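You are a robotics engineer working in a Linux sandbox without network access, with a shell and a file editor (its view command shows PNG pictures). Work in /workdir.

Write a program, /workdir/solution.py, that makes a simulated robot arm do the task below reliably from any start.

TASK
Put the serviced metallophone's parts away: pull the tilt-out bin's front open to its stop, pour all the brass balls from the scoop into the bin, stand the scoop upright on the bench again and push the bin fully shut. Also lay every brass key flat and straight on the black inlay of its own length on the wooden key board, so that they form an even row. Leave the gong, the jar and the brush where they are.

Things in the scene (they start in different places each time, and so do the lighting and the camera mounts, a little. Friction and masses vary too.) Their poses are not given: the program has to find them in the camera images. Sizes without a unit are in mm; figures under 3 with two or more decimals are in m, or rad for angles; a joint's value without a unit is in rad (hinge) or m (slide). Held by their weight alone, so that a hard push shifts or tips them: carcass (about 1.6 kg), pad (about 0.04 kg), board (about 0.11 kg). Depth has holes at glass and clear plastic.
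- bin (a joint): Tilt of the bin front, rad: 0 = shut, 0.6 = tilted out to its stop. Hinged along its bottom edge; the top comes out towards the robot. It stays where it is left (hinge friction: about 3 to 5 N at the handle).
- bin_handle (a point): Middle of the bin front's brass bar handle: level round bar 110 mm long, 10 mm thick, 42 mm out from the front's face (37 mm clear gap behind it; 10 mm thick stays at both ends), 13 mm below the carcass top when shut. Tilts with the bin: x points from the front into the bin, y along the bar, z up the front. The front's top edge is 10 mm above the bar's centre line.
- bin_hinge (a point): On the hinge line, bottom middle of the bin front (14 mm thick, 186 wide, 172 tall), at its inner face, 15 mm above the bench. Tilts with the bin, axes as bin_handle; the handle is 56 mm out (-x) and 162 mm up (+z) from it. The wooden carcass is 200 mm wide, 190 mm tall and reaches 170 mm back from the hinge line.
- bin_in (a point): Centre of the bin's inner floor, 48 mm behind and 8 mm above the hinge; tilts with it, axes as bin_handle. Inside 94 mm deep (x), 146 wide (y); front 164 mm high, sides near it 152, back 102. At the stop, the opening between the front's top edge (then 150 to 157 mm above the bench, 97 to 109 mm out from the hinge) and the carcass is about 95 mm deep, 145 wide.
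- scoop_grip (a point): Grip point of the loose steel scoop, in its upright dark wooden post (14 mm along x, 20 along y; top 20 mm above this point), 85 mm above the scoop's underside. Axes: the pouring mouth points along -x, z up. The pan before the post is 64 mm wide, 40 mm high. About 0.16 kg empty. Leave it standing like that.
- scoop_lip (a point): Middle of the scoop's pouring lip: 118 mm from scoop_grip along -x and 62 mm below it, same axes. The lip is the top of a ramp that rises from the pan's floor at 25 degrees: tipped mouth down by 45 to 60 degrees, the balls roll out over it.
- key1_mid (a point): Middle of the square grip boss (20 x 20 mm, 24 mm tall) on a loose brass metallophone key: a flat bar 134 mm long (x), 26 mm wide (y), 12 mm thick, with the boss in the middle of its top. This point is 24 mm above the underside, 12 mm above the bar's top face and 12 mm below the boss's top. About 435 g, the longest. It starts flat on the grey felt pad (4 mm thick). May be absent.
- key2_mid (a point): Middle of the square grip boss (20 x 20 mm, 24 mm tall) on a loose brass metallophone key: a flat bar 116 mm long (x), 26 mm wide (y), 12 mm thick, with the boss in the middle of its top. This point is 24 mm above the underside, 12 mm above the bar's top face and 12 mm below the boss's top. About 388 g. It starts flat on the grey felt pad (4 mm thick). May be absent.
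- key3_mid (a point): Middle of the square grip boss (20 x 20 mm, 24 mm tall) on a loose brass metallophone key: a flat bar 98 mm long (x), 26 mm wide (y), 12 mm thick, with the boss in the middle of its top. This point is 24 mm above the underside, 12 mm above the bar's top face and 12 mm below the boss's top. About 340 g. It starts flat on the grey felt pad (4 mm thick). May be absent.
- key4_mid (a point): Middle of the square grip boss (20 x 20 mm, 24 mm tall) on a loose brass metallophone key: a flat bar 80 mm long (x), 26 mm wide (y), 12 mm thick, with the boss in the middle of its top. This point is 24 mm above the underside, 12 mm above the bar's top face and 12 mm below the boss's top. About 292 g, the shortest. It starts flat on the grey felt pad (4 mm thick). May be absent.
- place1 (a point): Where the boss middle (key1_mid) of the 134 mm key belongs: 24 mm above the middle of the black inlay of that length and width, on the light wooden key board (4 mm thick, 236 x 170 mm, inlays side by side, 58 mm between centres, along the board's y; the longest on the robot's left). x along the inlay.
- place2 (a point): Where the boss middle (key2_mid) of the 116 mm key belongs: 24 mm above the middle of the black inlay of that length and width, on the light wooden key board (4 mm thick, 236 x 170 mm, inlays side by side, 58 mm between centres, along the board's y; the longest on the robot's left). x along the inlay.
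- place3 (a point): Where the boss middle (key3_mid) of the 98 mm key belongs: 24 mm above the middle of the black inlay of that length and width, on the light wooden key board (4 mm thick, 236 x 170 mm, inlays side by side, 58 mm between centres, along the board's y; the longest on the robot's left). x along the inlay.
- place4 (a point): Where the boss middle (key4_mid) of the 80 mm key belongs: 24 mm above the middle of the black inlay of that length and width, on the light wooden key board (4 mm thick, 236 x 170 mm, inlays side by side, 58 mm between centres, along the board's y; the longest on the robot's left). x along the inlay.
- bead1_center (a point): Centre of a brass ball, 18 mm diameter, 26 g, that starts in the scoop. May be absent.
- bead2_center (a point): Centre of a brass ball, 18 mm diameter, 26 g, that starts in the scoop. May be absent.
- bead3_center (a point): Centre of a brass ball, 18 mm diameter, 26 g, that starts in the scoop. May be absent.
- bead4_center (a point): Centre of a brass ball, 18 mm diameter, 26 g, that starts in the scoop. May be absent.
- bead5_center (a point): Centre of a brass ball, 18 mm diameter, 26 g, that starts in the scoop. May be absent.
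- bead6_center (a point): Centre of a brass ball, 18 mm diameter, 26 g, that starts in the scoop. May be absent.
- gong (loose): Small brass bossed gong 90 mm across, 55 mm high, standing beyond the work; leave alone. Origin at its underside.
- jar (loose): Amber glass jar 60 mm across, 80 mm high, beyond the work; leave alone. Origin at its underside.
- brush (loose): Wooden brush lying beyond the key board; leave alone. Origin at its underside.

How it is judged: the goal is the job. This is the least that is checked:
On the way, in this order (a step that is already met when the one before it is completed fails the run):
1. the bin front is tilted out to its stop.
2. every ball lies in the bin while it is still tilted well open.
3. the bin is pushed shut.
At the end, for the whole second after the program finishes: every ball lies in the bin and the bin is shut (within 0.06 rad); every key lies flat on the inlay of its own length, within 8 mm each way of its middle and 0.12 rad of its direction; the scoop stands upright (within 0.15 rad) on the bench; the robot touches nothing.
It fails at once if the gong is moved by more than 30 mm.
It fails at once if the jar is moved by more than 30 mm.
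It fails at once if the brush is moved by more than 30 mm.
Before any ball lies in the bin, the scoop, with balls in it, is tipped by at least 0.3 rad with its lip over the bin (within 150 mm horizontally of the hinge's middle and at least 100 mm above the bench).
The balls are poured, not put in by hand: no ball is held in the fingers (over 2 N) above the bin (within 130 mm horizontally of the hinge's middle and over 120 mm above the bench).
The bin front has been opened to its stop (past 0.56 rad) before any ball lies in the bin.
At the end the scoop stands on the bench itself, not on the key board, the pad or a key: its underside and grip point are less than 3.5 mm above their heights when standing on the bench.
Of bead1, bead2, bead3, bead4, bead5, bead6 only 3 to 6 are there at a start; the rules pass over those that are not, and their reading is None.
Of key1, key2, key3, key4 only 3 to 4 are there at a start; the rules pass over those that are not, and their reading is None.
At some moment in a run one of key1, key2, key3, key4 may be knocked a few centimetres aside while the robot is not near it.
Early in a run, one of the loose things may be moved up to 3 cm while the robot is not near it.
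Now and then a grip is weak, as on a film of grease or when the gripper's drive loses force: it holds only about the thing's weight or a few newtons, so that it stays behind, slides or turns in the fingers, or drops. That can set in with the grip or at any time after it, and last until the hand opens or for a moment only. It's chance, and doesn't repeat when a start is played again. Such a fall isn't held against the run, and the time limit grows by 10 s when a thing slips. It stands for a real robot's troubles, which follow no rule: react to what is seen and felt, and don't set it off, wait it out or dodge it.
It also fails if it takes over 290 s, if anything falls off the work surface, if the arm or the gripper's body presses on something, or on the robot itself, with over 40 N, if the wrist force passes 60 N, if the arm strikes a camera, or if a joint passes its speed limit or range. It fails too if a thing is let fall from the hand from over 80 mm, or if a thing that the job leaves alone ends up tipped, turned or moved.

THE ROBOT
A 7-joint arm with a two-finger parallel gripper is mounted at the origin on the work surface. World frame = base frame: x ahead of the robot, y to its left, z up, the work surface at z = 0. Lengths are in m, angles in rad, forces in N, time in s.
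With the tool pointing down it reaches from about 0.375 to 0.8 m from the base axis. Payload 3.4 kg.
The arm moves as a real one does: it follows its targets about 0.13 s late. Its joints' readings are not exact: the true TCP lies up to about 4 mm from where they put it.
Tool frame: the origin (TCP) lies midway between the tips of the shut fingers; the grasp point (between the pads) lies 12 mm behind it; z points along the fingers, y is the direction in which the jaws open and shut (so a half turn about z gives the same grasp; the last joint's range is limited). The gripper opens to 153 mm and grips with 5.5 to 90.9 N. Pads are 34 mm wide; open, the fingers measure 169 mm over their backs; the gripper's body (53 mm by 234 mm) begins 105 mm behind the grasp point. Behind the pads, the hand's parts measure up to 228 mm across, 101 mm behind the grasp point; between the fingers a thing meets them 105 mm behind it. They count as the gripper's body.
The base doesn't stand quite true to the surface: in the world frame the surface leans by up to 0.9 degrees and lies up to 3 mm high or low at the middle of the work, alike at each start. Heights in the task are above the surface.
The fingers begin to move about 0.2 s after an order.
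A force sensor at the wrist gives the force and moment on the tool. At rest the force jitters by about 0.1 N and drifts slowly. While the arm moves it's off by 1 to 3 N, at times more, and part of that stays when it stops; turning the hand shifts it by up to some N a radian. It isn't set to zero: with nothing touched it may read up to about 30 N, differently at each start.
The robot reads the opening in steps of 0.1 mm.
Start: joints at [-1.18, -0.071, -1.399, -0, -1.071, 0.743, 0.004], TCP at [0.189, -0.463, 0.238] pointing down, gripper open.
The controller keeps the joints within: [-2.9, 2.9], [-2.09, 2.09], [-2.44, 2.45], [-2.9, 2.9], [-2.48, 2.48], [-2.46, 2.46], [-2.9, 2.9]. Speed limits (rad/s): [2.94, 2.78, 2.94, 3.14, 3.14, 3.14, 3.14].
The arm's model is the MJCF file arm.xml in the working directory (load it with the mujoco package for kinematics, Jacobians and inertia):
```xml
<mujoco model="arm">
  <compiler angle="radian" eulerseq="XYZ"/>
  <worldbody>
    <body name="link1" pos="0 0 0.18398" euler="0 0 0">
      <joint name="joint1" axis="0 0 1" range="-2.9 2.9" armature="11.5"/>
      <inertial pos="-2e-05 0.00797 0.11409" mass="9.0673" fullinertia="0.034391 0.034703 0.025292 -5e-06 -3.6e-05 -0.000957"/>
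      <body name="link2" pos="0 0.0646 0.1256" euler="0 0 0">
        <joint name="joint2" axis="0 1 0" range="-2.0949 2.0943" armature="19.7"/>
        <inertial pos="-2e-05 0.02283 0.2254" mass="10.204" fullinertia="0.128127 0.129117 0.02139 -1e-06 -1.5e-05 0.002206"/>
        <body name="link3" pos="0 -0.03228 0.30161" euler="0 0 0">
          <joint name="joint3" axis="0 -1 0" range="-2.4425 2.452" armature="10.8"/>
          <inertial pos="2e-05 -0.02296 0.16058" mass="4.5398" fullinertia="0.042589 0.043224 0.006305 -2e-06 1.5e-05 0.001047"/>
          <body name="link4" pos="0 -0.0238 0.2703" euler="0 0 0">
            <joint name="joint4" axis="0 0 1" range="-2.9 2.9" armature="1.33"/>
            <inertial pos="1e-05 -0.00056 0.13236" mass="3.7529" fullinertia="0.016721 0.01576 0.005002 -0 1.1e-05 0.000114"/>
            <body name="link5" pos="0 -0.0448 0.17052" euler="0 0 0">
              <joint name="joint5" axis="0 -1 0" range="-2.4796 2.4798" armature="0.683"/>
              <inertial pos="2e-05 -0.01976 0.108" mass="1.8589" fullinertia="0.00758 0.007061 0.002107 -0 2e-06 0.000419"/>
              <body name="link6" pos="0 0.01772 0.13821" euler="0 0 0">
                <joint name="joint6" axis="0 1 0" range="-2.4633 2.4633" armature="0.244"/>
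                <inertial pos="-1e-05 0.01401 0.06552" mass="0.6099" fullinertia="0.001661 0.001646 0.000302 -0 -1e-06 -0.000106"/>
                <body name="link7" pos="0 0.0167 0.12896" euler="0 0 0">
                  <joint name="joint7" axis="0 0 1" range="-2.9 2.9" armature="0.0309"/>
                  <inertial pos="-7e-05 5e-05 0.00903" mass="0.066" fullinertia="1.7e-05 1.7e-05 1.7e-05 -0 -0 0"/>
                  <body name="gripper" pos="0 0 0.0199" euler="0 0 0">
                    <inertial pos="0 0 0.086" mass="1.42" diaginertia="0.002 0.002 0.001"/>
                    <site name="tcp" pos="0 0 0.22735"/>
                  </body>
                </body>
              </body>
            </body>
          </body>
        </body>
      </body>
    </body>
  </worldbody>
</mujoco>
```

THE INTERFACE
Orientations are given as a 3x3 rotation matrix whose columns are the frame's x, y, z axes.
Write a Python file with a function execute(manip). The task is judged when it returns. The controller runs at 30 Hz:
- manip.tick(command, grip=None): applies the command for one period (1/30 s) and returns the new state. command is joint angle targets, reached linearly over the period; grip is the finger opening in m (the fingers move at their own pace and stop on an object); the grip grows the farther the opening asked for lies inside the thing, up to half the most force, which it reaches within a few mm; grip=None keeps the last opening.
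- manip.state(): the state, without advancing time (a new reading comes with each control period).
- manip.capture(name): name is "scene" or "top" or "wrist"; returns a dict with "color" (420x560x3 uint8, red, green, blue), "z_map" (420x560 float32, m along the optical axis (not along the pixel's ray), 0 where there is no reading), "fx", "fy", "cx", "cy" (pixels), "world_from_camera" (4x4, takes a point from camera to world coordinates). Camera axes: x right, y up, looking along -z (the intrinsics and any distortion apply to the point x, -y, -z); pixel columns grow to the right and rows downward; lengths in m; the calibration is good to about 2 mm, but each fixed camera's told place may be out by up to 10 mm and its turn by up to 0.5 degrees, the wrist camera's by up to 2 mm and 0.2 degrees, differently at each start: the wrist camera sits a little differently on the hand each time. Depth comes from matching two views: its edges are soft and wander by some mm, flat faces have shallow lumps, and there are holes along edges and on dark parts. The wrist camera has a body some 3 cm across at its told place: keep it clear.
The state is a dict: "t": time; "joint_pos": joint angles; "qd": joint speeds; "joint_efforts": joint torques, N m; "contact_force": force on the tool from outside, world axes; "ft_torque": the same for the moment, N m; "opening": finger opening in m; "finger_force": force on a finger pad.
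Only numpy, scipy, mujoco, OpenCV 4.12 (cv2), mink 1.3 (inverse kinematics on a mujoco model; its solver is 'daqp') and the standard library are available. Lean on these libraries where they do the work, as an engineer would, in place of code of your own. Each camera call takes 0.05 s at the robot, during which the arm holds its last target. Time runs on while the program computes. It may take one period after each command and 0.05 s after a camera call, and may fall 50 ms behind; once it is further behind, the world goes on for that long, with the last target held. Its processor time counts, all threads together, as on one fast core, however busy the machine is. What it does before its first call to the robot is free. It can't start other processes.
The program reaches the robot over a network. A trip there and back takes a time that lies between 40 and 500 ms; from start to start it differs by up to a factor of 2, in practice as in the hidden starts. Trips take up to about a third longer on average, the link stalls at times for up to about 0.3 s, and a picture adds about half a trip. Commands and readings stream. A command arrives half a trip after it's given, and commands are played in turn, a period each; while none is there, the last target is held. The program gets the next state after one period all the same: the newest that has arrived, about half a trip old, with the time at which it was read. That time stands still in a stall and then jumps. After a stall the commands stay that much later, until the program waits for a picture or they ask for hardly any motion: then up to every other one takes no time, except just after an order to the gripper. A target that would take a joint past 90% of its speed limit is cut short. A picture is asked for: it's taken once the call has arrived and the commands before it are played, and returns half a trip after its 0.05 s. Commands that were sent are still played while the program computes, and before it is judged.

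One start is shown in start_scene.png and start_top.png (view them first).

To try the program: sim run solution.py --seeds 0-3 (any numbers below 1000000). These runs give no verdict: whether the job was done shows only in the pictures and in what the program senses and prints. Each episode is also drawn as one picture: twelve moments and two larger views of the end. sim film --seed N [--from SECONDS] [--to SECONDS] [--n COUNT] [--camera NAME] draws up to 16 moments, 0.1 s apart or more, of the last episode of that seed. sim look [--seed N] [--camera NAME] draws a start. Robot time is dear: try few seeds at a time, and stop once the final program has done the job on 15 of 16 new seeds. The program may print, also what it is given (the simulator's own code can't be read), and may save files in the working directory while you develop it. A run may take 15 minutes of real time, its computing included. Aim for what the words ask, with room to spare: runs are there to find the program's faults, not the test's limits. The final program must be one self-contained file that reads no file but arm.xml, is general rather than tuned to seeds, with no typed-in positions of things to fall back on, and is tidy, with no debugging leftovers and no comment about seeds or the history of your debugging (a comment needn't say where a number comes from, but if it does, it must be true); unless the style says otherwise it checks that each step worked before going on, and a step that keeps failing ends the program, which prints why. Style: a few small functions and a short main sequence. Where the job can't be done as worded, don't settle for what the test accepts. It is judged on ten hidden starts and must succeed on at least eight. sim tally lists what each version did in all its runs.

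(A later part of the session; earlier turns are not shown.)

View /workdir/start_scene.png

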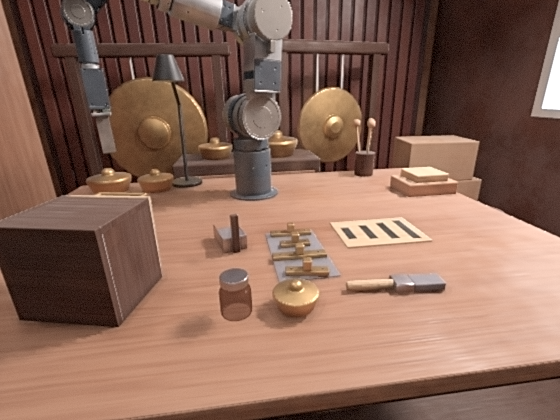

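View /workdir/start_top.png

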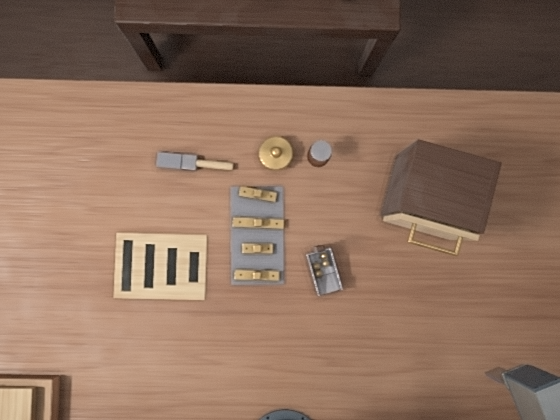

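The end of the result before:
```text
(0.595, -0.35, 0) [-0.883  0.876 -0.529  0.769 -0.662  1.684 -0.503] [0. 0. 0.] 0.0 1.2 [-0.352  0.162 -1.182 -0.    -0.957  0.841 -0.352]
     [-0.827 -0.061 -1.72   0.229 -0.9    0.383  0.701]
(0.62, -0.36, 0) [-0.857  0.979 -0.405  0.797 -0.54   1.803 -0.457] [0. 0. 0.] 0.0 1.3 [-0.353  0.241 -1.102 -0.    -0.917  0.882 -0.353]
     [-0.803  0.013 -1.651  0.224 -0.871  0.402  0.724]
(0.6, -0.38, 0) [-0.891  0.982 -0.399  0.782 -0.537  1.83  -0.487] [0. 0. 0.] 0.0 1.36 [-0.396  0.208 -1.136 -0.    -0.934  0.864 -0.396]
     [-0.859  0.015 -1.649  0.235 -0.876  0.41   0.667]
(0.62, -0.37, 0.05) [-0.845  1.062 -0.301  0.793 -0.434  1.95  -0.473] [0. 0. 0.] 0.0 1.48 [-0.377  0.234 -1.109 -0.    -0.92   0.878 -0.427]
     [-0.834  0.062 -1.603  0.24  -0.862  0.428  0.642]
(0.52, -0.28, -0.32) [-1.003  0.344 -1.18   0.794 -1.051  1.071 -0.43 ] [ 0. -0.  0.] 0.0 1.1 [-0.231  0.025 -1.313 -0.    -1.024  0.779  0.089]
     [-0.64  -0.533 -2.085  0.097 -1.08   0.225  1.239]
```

```bash
cd /workdir; sim run solution.py --seeds 200-207
```

```text
seed 200: ran (139.35 s, 2.77 s of it while the program computed)
  peaks (forces smoothed over 0.04 s; joint_speed as a share of its limit): {'wrist_N': 17.06, 'joint_speed': 0.58}
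  printed:
    bin front at 0.600 rad
    scoop poured
    3 of 3 balls seen in the bin
    bin front at 0.000 rad
    134 mm key laid
    116 mm key slipped or was obstructed
    116 mm key laid
    98 mm key laid
    3 keys on their inlays, within 2.1 mm and 0.011 rad
    done
seed 201: ran (124.99 s, 2.54 s of it while the program computed)
  peaks (forces smoothed over 0.04 s; joint_speed as a share of its limit): {'wrist_N': 13.97, 'joint_speed': 0.6}
  printed:
    bin front at 0.600 rad
    scoop poured
    5 of 5 balls seen in the bin
    bin front at 0.000 rad
    134 mm key laid
    116 mm key laid
    98 mm key laid
    3 keys on their inlays, within 2.0 mm and 0.007 rad
    done
seed 202: ran (173.87 s, 2.92 s of it while the program computed)
  peaks (forces smoothed over 0.04 s; joint_speed as a share of its limit): {'wrist_N': 18.18, 'joint_speed': 0.6}
  printed:
    bin front at 0.600 rad
    scoop slipped or was obstructed
    scoop poured
    6 of 6 balls seen in the bin
    bin front at 0.000 rad
    134 mm key laid
    116 mm key slipped or was obstructed
    116 mm key laid
    98 mm key laid
    80 mm key laid
    4 keys on their inlays, within 1.8 mm and 0.006 rad
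    done
seed 203: ran (125.87 s, 1.89 s of it while the program computed)
  peaks (forces smoothed over 0.04 s; joint_speed as a share of its limit): {'wrist_N': 17.49, 'joint_speed': 0.6}
  printed:
    bin front at 0.600 rad
    scoop poured
    3 of 3 balls seen in the bin
    bin front at -0.005 rad
    116 mm key laid
    98 mm key laid
    80 mm key laid
    3 keys on their inlays, within 1.5 mm and 0.013 rad
    done
seed 204: ran (137.95 s, 2.55 s of it while the program computed)
  peaks (forces smoothed over 0.04 s; joint_speed as a share of its limit): {'wrist_N': 19.75, 'joint_speed': 0.58}
  printed:
    bin front at 0.600 rad
    scoop poured
    5 of 5 balls seen in the bin
    bin front at -0.005 rad
    134 mm key slipped or was obstructed
    134 mm key laid
    98 mm key laid
    80 mm key laid
    3 keys on their inlays, within 1.1 mm and 0.002 rad
    done
seed 205: ran (175.9 s, 3.52 s of it while the program computed)
  peaks (forces smoothed over 0.04 s; joint_speed as a share of its limit): {'wrist_N': 18.09, 'joint_speed': 0.59}
  printed:
    bin front at 0.600 rad
    scoop poured
    3 of 3 balls seen in the bin
    bin front at 0.000 rad
    134 mm key slipped or was obstructed
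    134 mm key laid
    134 mm key laid
    116 mm key laid
    98 mm key laid
    80 mm key laid
    4 keys on their inlays, within 2.0 mm and 0.013 rad
    done
seed 206: ran (137.49 s, 2.01 s of it while the program computed)
  peaks (forces smoothed over 0.04 s; joint_speed as a share of its limit): {'wrist_N': 17.15, 'joint_speed': 0.61}
  printed:
    bin front at 0.600 rad
    scoop poured
    4 of 4 balls seen in the bin
    bin front at -0.005 rad
    134 mm key laid
    98 mm key laid
    80 mm key slipped or was obstructed
    80 mm key laid
    3 keys on their inlays, within 2.2 mm and 0.001 rad
    done
seed 207: ran (143.41 s, 1.82 s of it while the program computed)
  peaks (forces smoothed over 0.04 s; joint_speed as a share of its limit): {'wrist_N': 17.68, 'joint_speed': 0.62}
  printed:
    bin front at 0.600 rad
    scoop poured
    3 of 3 balls seen in the bin
    bin front at 0.000 rad
    134 mm key laid
    116 mm key laid
    98 mm key laid
    80 mm key laid
    4 keys on their inlays, within 3.7 mm and 0.010 rad
    done
seed 200 drawn, picture: /workdir/pics/film_72_200.png
seed 201 drawn, picture: /workdir/pics/film_72_201.png
seed 202 drawn, picture: /workdir/pics/film_72_202.png
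seed 203 drawn, picture: /workdir/pics/film_72_203.png
seed 204 drawn, picture: /workdir/pics/film_72_204.png
seed 205 drawn, picture: /workdir/pics/film_72_205.png
seed 206 drawn, picture: /workdir/pics/film_72_206.png
seed 207 drawn, picture: /workdir/pics/film_72_207.png
8 run
```

```bash
cd /workdir; cat > ends.py <<'E'
import cv2,numpy as np,sys,glob
I=[cv2.resize(cv2.imread(glob.glob(f'pics/film_*_{s}.png')[-1])[675:],(960,360)) for s in sys.argv[1:]]
for i,s in zip(I,sys.argv[1:]): cv2.putText(i,s,(5,50),0,1,(0,255,0),2)
cv2.imwrite('m.png',np.vstack([np.hstack(I[k:k+2]) for k in range(0,len(I),2)]))
E
python ends.py $(seq 200 207); sim film --seed 205 --from 80 --to 125 --n 16 --camera wrist
```

View /workdir/m.png

```text
picture: /workdir/pics/part_1_205.png
```

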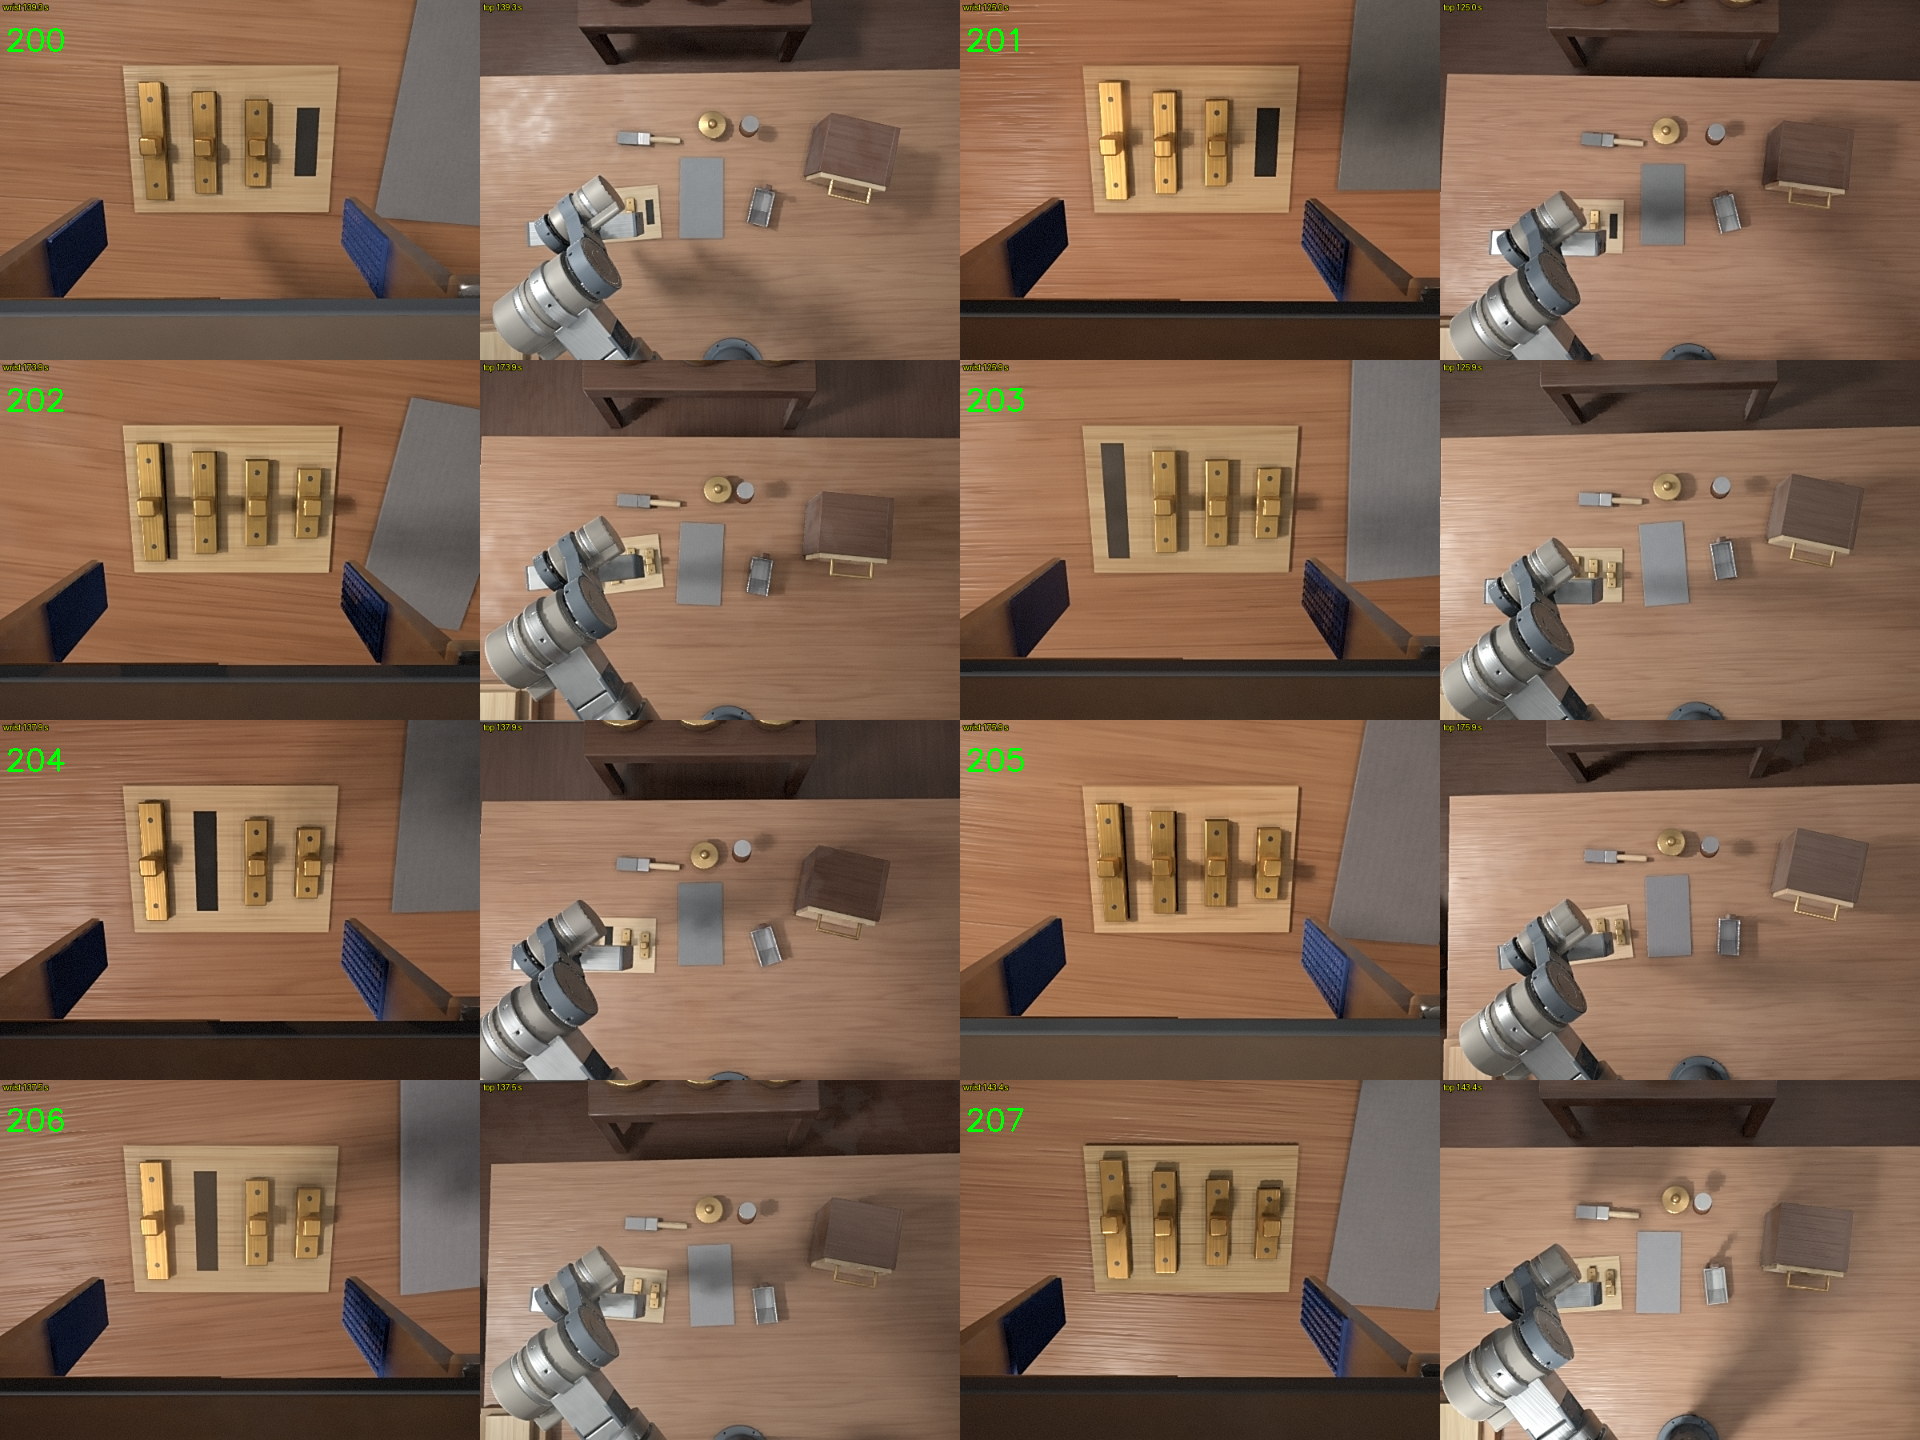

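View /workdir/pics/part_1_205.png

```bash
cd /workdir; sim run solution.py --seeds 208-215 | grep -v drawn; python ends.py $(seq 208 215)
```

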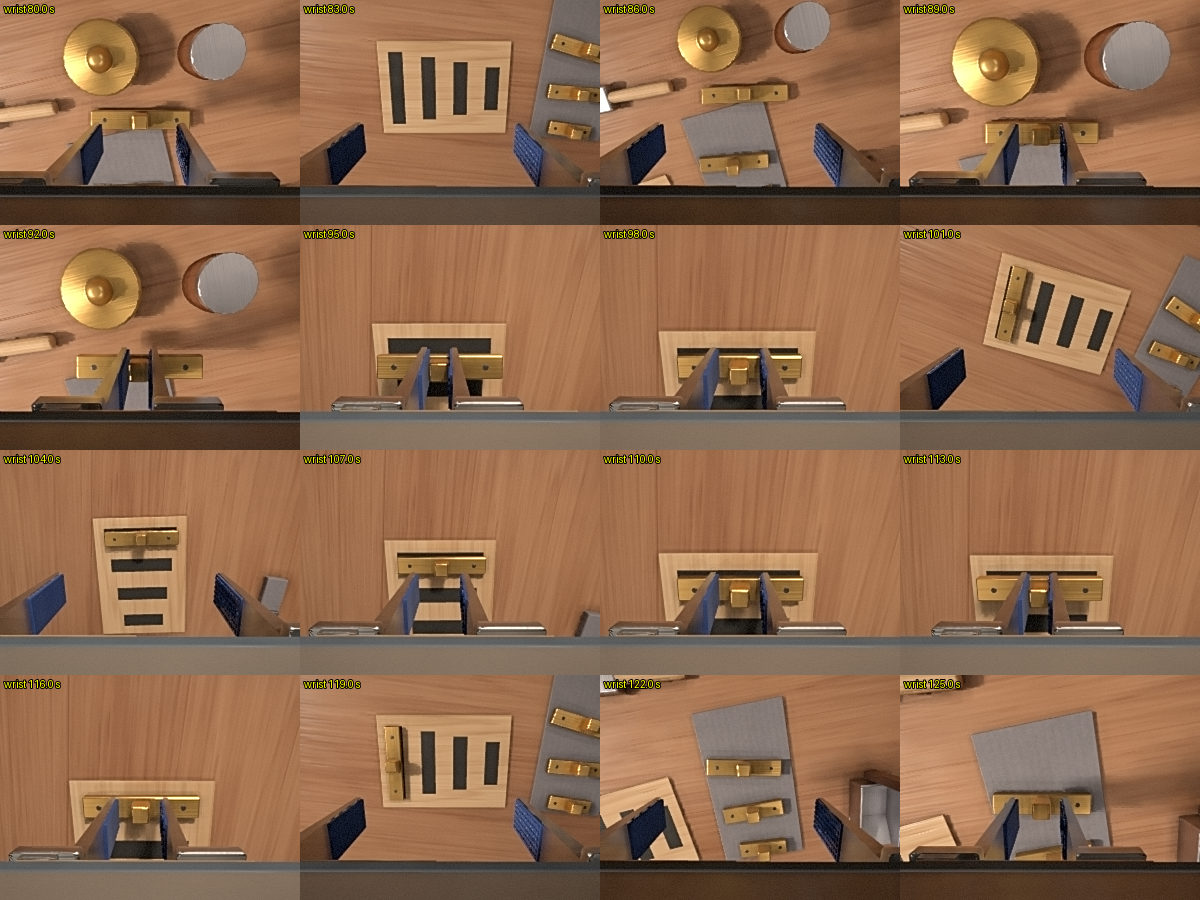

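```text
seed 208: ran (142.52 s, 1.89 s of it while the program computed)
  peaks (forces smoothed over 0.04 s; joint_speed as a share of its limit): {'wrist_N': 15.02, 'joint_speed': 0.58}
  printed:
    bin front at 0.600 rad
    scoop poured
    5 of 5 balls seen in the bin
    bin front at 0.000 rad
    134 mm key laid
    116 mm key laid
    98 mm key laid
    80 mm key laid
    4 keys on their inlays, within 2.9 mm and 0.006 rad
    done
seed 209: ran (137.59 s, 2.2 s of it while the program computed)
  peaks (forces smoothed over 0.04 s; joint_speed as a share of its limit): {'wrist_N': 20.58, 'joint_speed': 0.57}
  printed:
    bin front at 0.600 rad
    scoop slipped or was obstructed
    scoop poured
    6 of 6 balls seen in the bin
    bin front at -0.005 rad
    134 mm key laid
    116 mm key laid
    80 mm key laid
    3 keys on their inlays, within 2.4 mm and 0.004 rad
    done
seed 210: ran (154.45 s, 2.76 s of it while the program computed)
  peaks (forces smoothed over 0.04 s; joint_speed as a share of its limit): {'wrist_N': 20.25, 'joint_speed': 0.6}
  printed:
    bin front at 0.600 rad
    scoop poured
    6 of 6 balls seen in the bin
    bin front at 0.000 rad
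    134 mm key laid
    116 mm key laid
    98 mm key laid
    80 mm key slipped or was obstructed
    80 mm key laid
    4 keys on their inlays, within 1.4 mm and 0.008 rad
    done
seed 211: ran (139.42 s, 2.22 s of it while the program computed)
  peaks (forces smoothed over 0.04 s; joint_speed as a share of its limit): {'wrist_N': 13.63, 'joint_speed': 0.6}
  printed:
    bin front at 0.600 rad
    scoop slipped or was obstructed
    scoop poured
    4 of 4 balls seen in the bin
    bin front at 0.000 rad
    134 mm key laid
    116 mm key laid
    98 mm key laid
    3 keys on their inlays, within 2.0 mm and 0.004 rad
    done
seed 212: ran (126.06 s, 2.04 s of it while the program computed)
  peaks (forces smoothed over 0.04 s; joint_speed as a share of its limit): {'wrist_N': 12.46, 'joint_speed': 0.6}
  printed:
    bin front at 0.600 rad
    scoop poured
    5 of 5 balls seen in the bin
    bin front at -0.005 rad
    134 mm key laid
    116 mm key laid
    80 mm key laid
    3 keys on their inlays, within 1.8 mm and 0.016 rad
    done
seed 213: ran (125.21 s, 2.18 s of it while the program computed)
  peaks (forces smoothed over 0.04 s; joint_speed as a share of its limit): {'wrist_N': 16.07, 'joint_speed': 0.59}
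  printed:
    bin front at 0.600 rad
    scoop poured
    3 of 3 balls seen in the bin
    bin front at -0.005 rad
    116 mm key laid
    98 mm key laid
    80 mm key laid
    3 keys on their inlays, within 1.9 mm and 0.003 rad
    done
seed 214: ran (140.33 s, 1.96 s of it while the program computed)
  peaks (forces smoothed over 0.04 s; joint_speed as a share of its limit): {'wrist_N': 14.07, 'joint_speed': 0.62}
  printed:
    bin front at 0.600 rad
    scoop slipped or was obstructed
    scoop poured
    3 of 3 balls seen in the bin
    bin front at 0.000 rad
    134 mm key laid
    116 mm key laid
    80 mm key laid
    3 keys on their inlays, within 2.5 mm and 0.008 rad
    done
seed 215: ran (142.84 s, 2.23 s of it while the program computed)
  peaks (forces smoothed over 0.04 s; joint_speed as a share of its limit): {'wrist_N': 12.89, 'joint_speed': 0.63}
  printed:
    bin front at 0.600 rad
    scoop poured
    3 of 3 balls seen in the bin
    bin front at -0.005 rad
    134 mm key laid
    116 mm key laid
    98 mm key laid
    80 mm key laid
    4 keys on their inlays, within 1.4 mm and 0.006 rad
    done
8 run
```

View /workdir/m.png

```bash
cd /workdir; for s in 209 211 214 202; do sim film --seed $s --from 25 --to 32.5 --n 16 --camera wrist; done; python -c "
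import cv2,glob,numpy as np
I=[cv2.resize(cv2.imread(glob.glob(f'pics/part_*_{s}.png')[-1]),(960,720)) for s in (209,211,214,202)]
cv2.imwrite('m2.png',np.vstack([np.hstack(I[:2]),np.hstack(I[2:])]))"
```

View /workdir/m2.png

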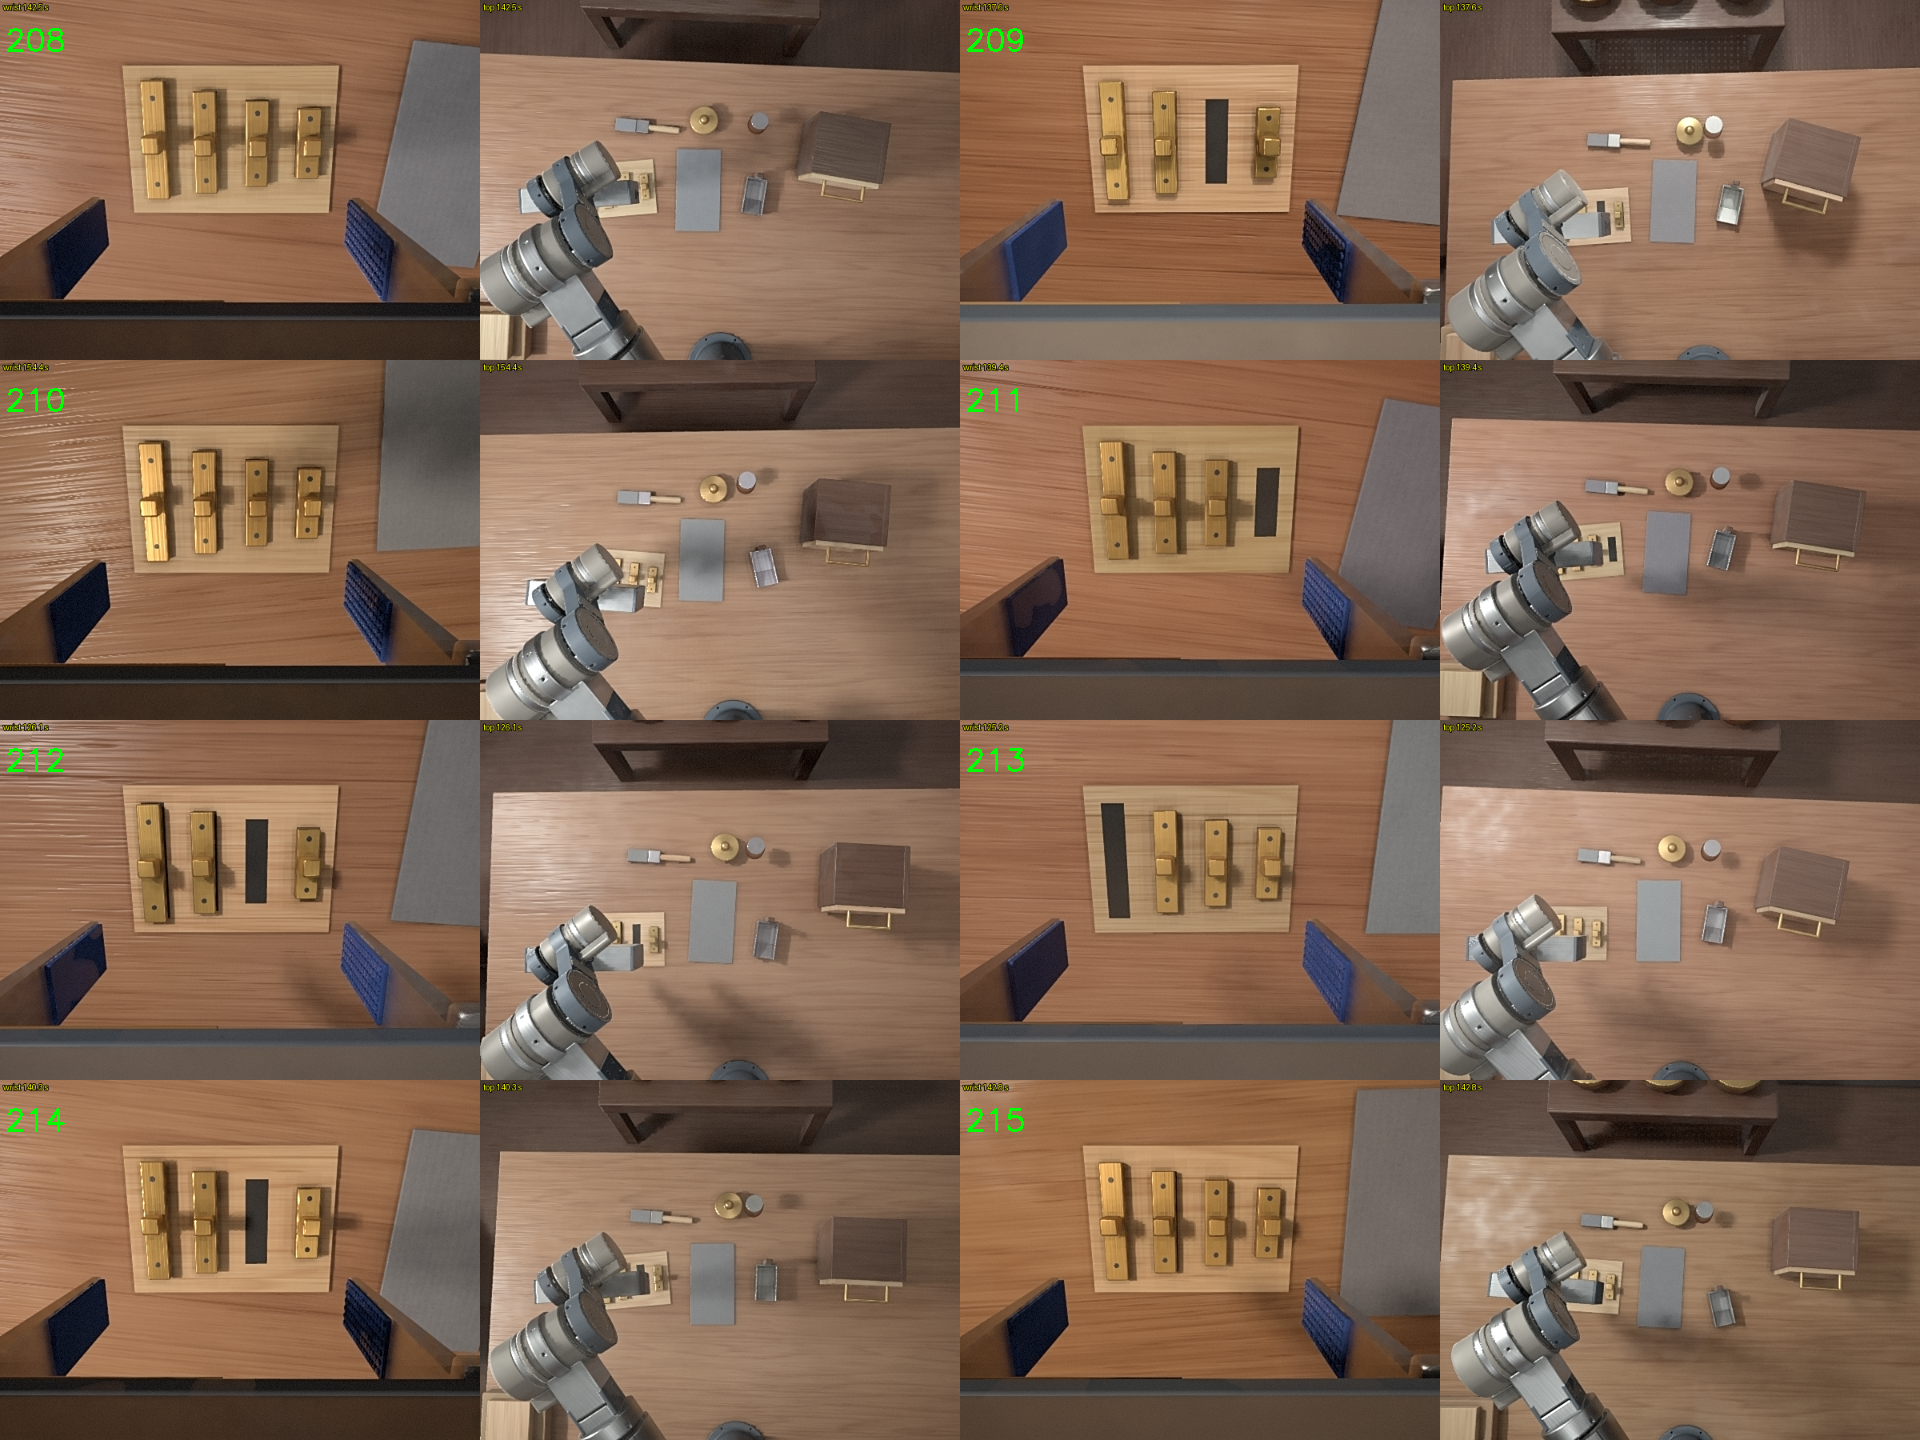

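```text
picture: /workdir/pics/part_2_209.png
picture: /workdir/pics/part_3_211.png
picture: /workdir/pics/part_4_214.png
picture: /workdir/pics/part_5_202.png
```

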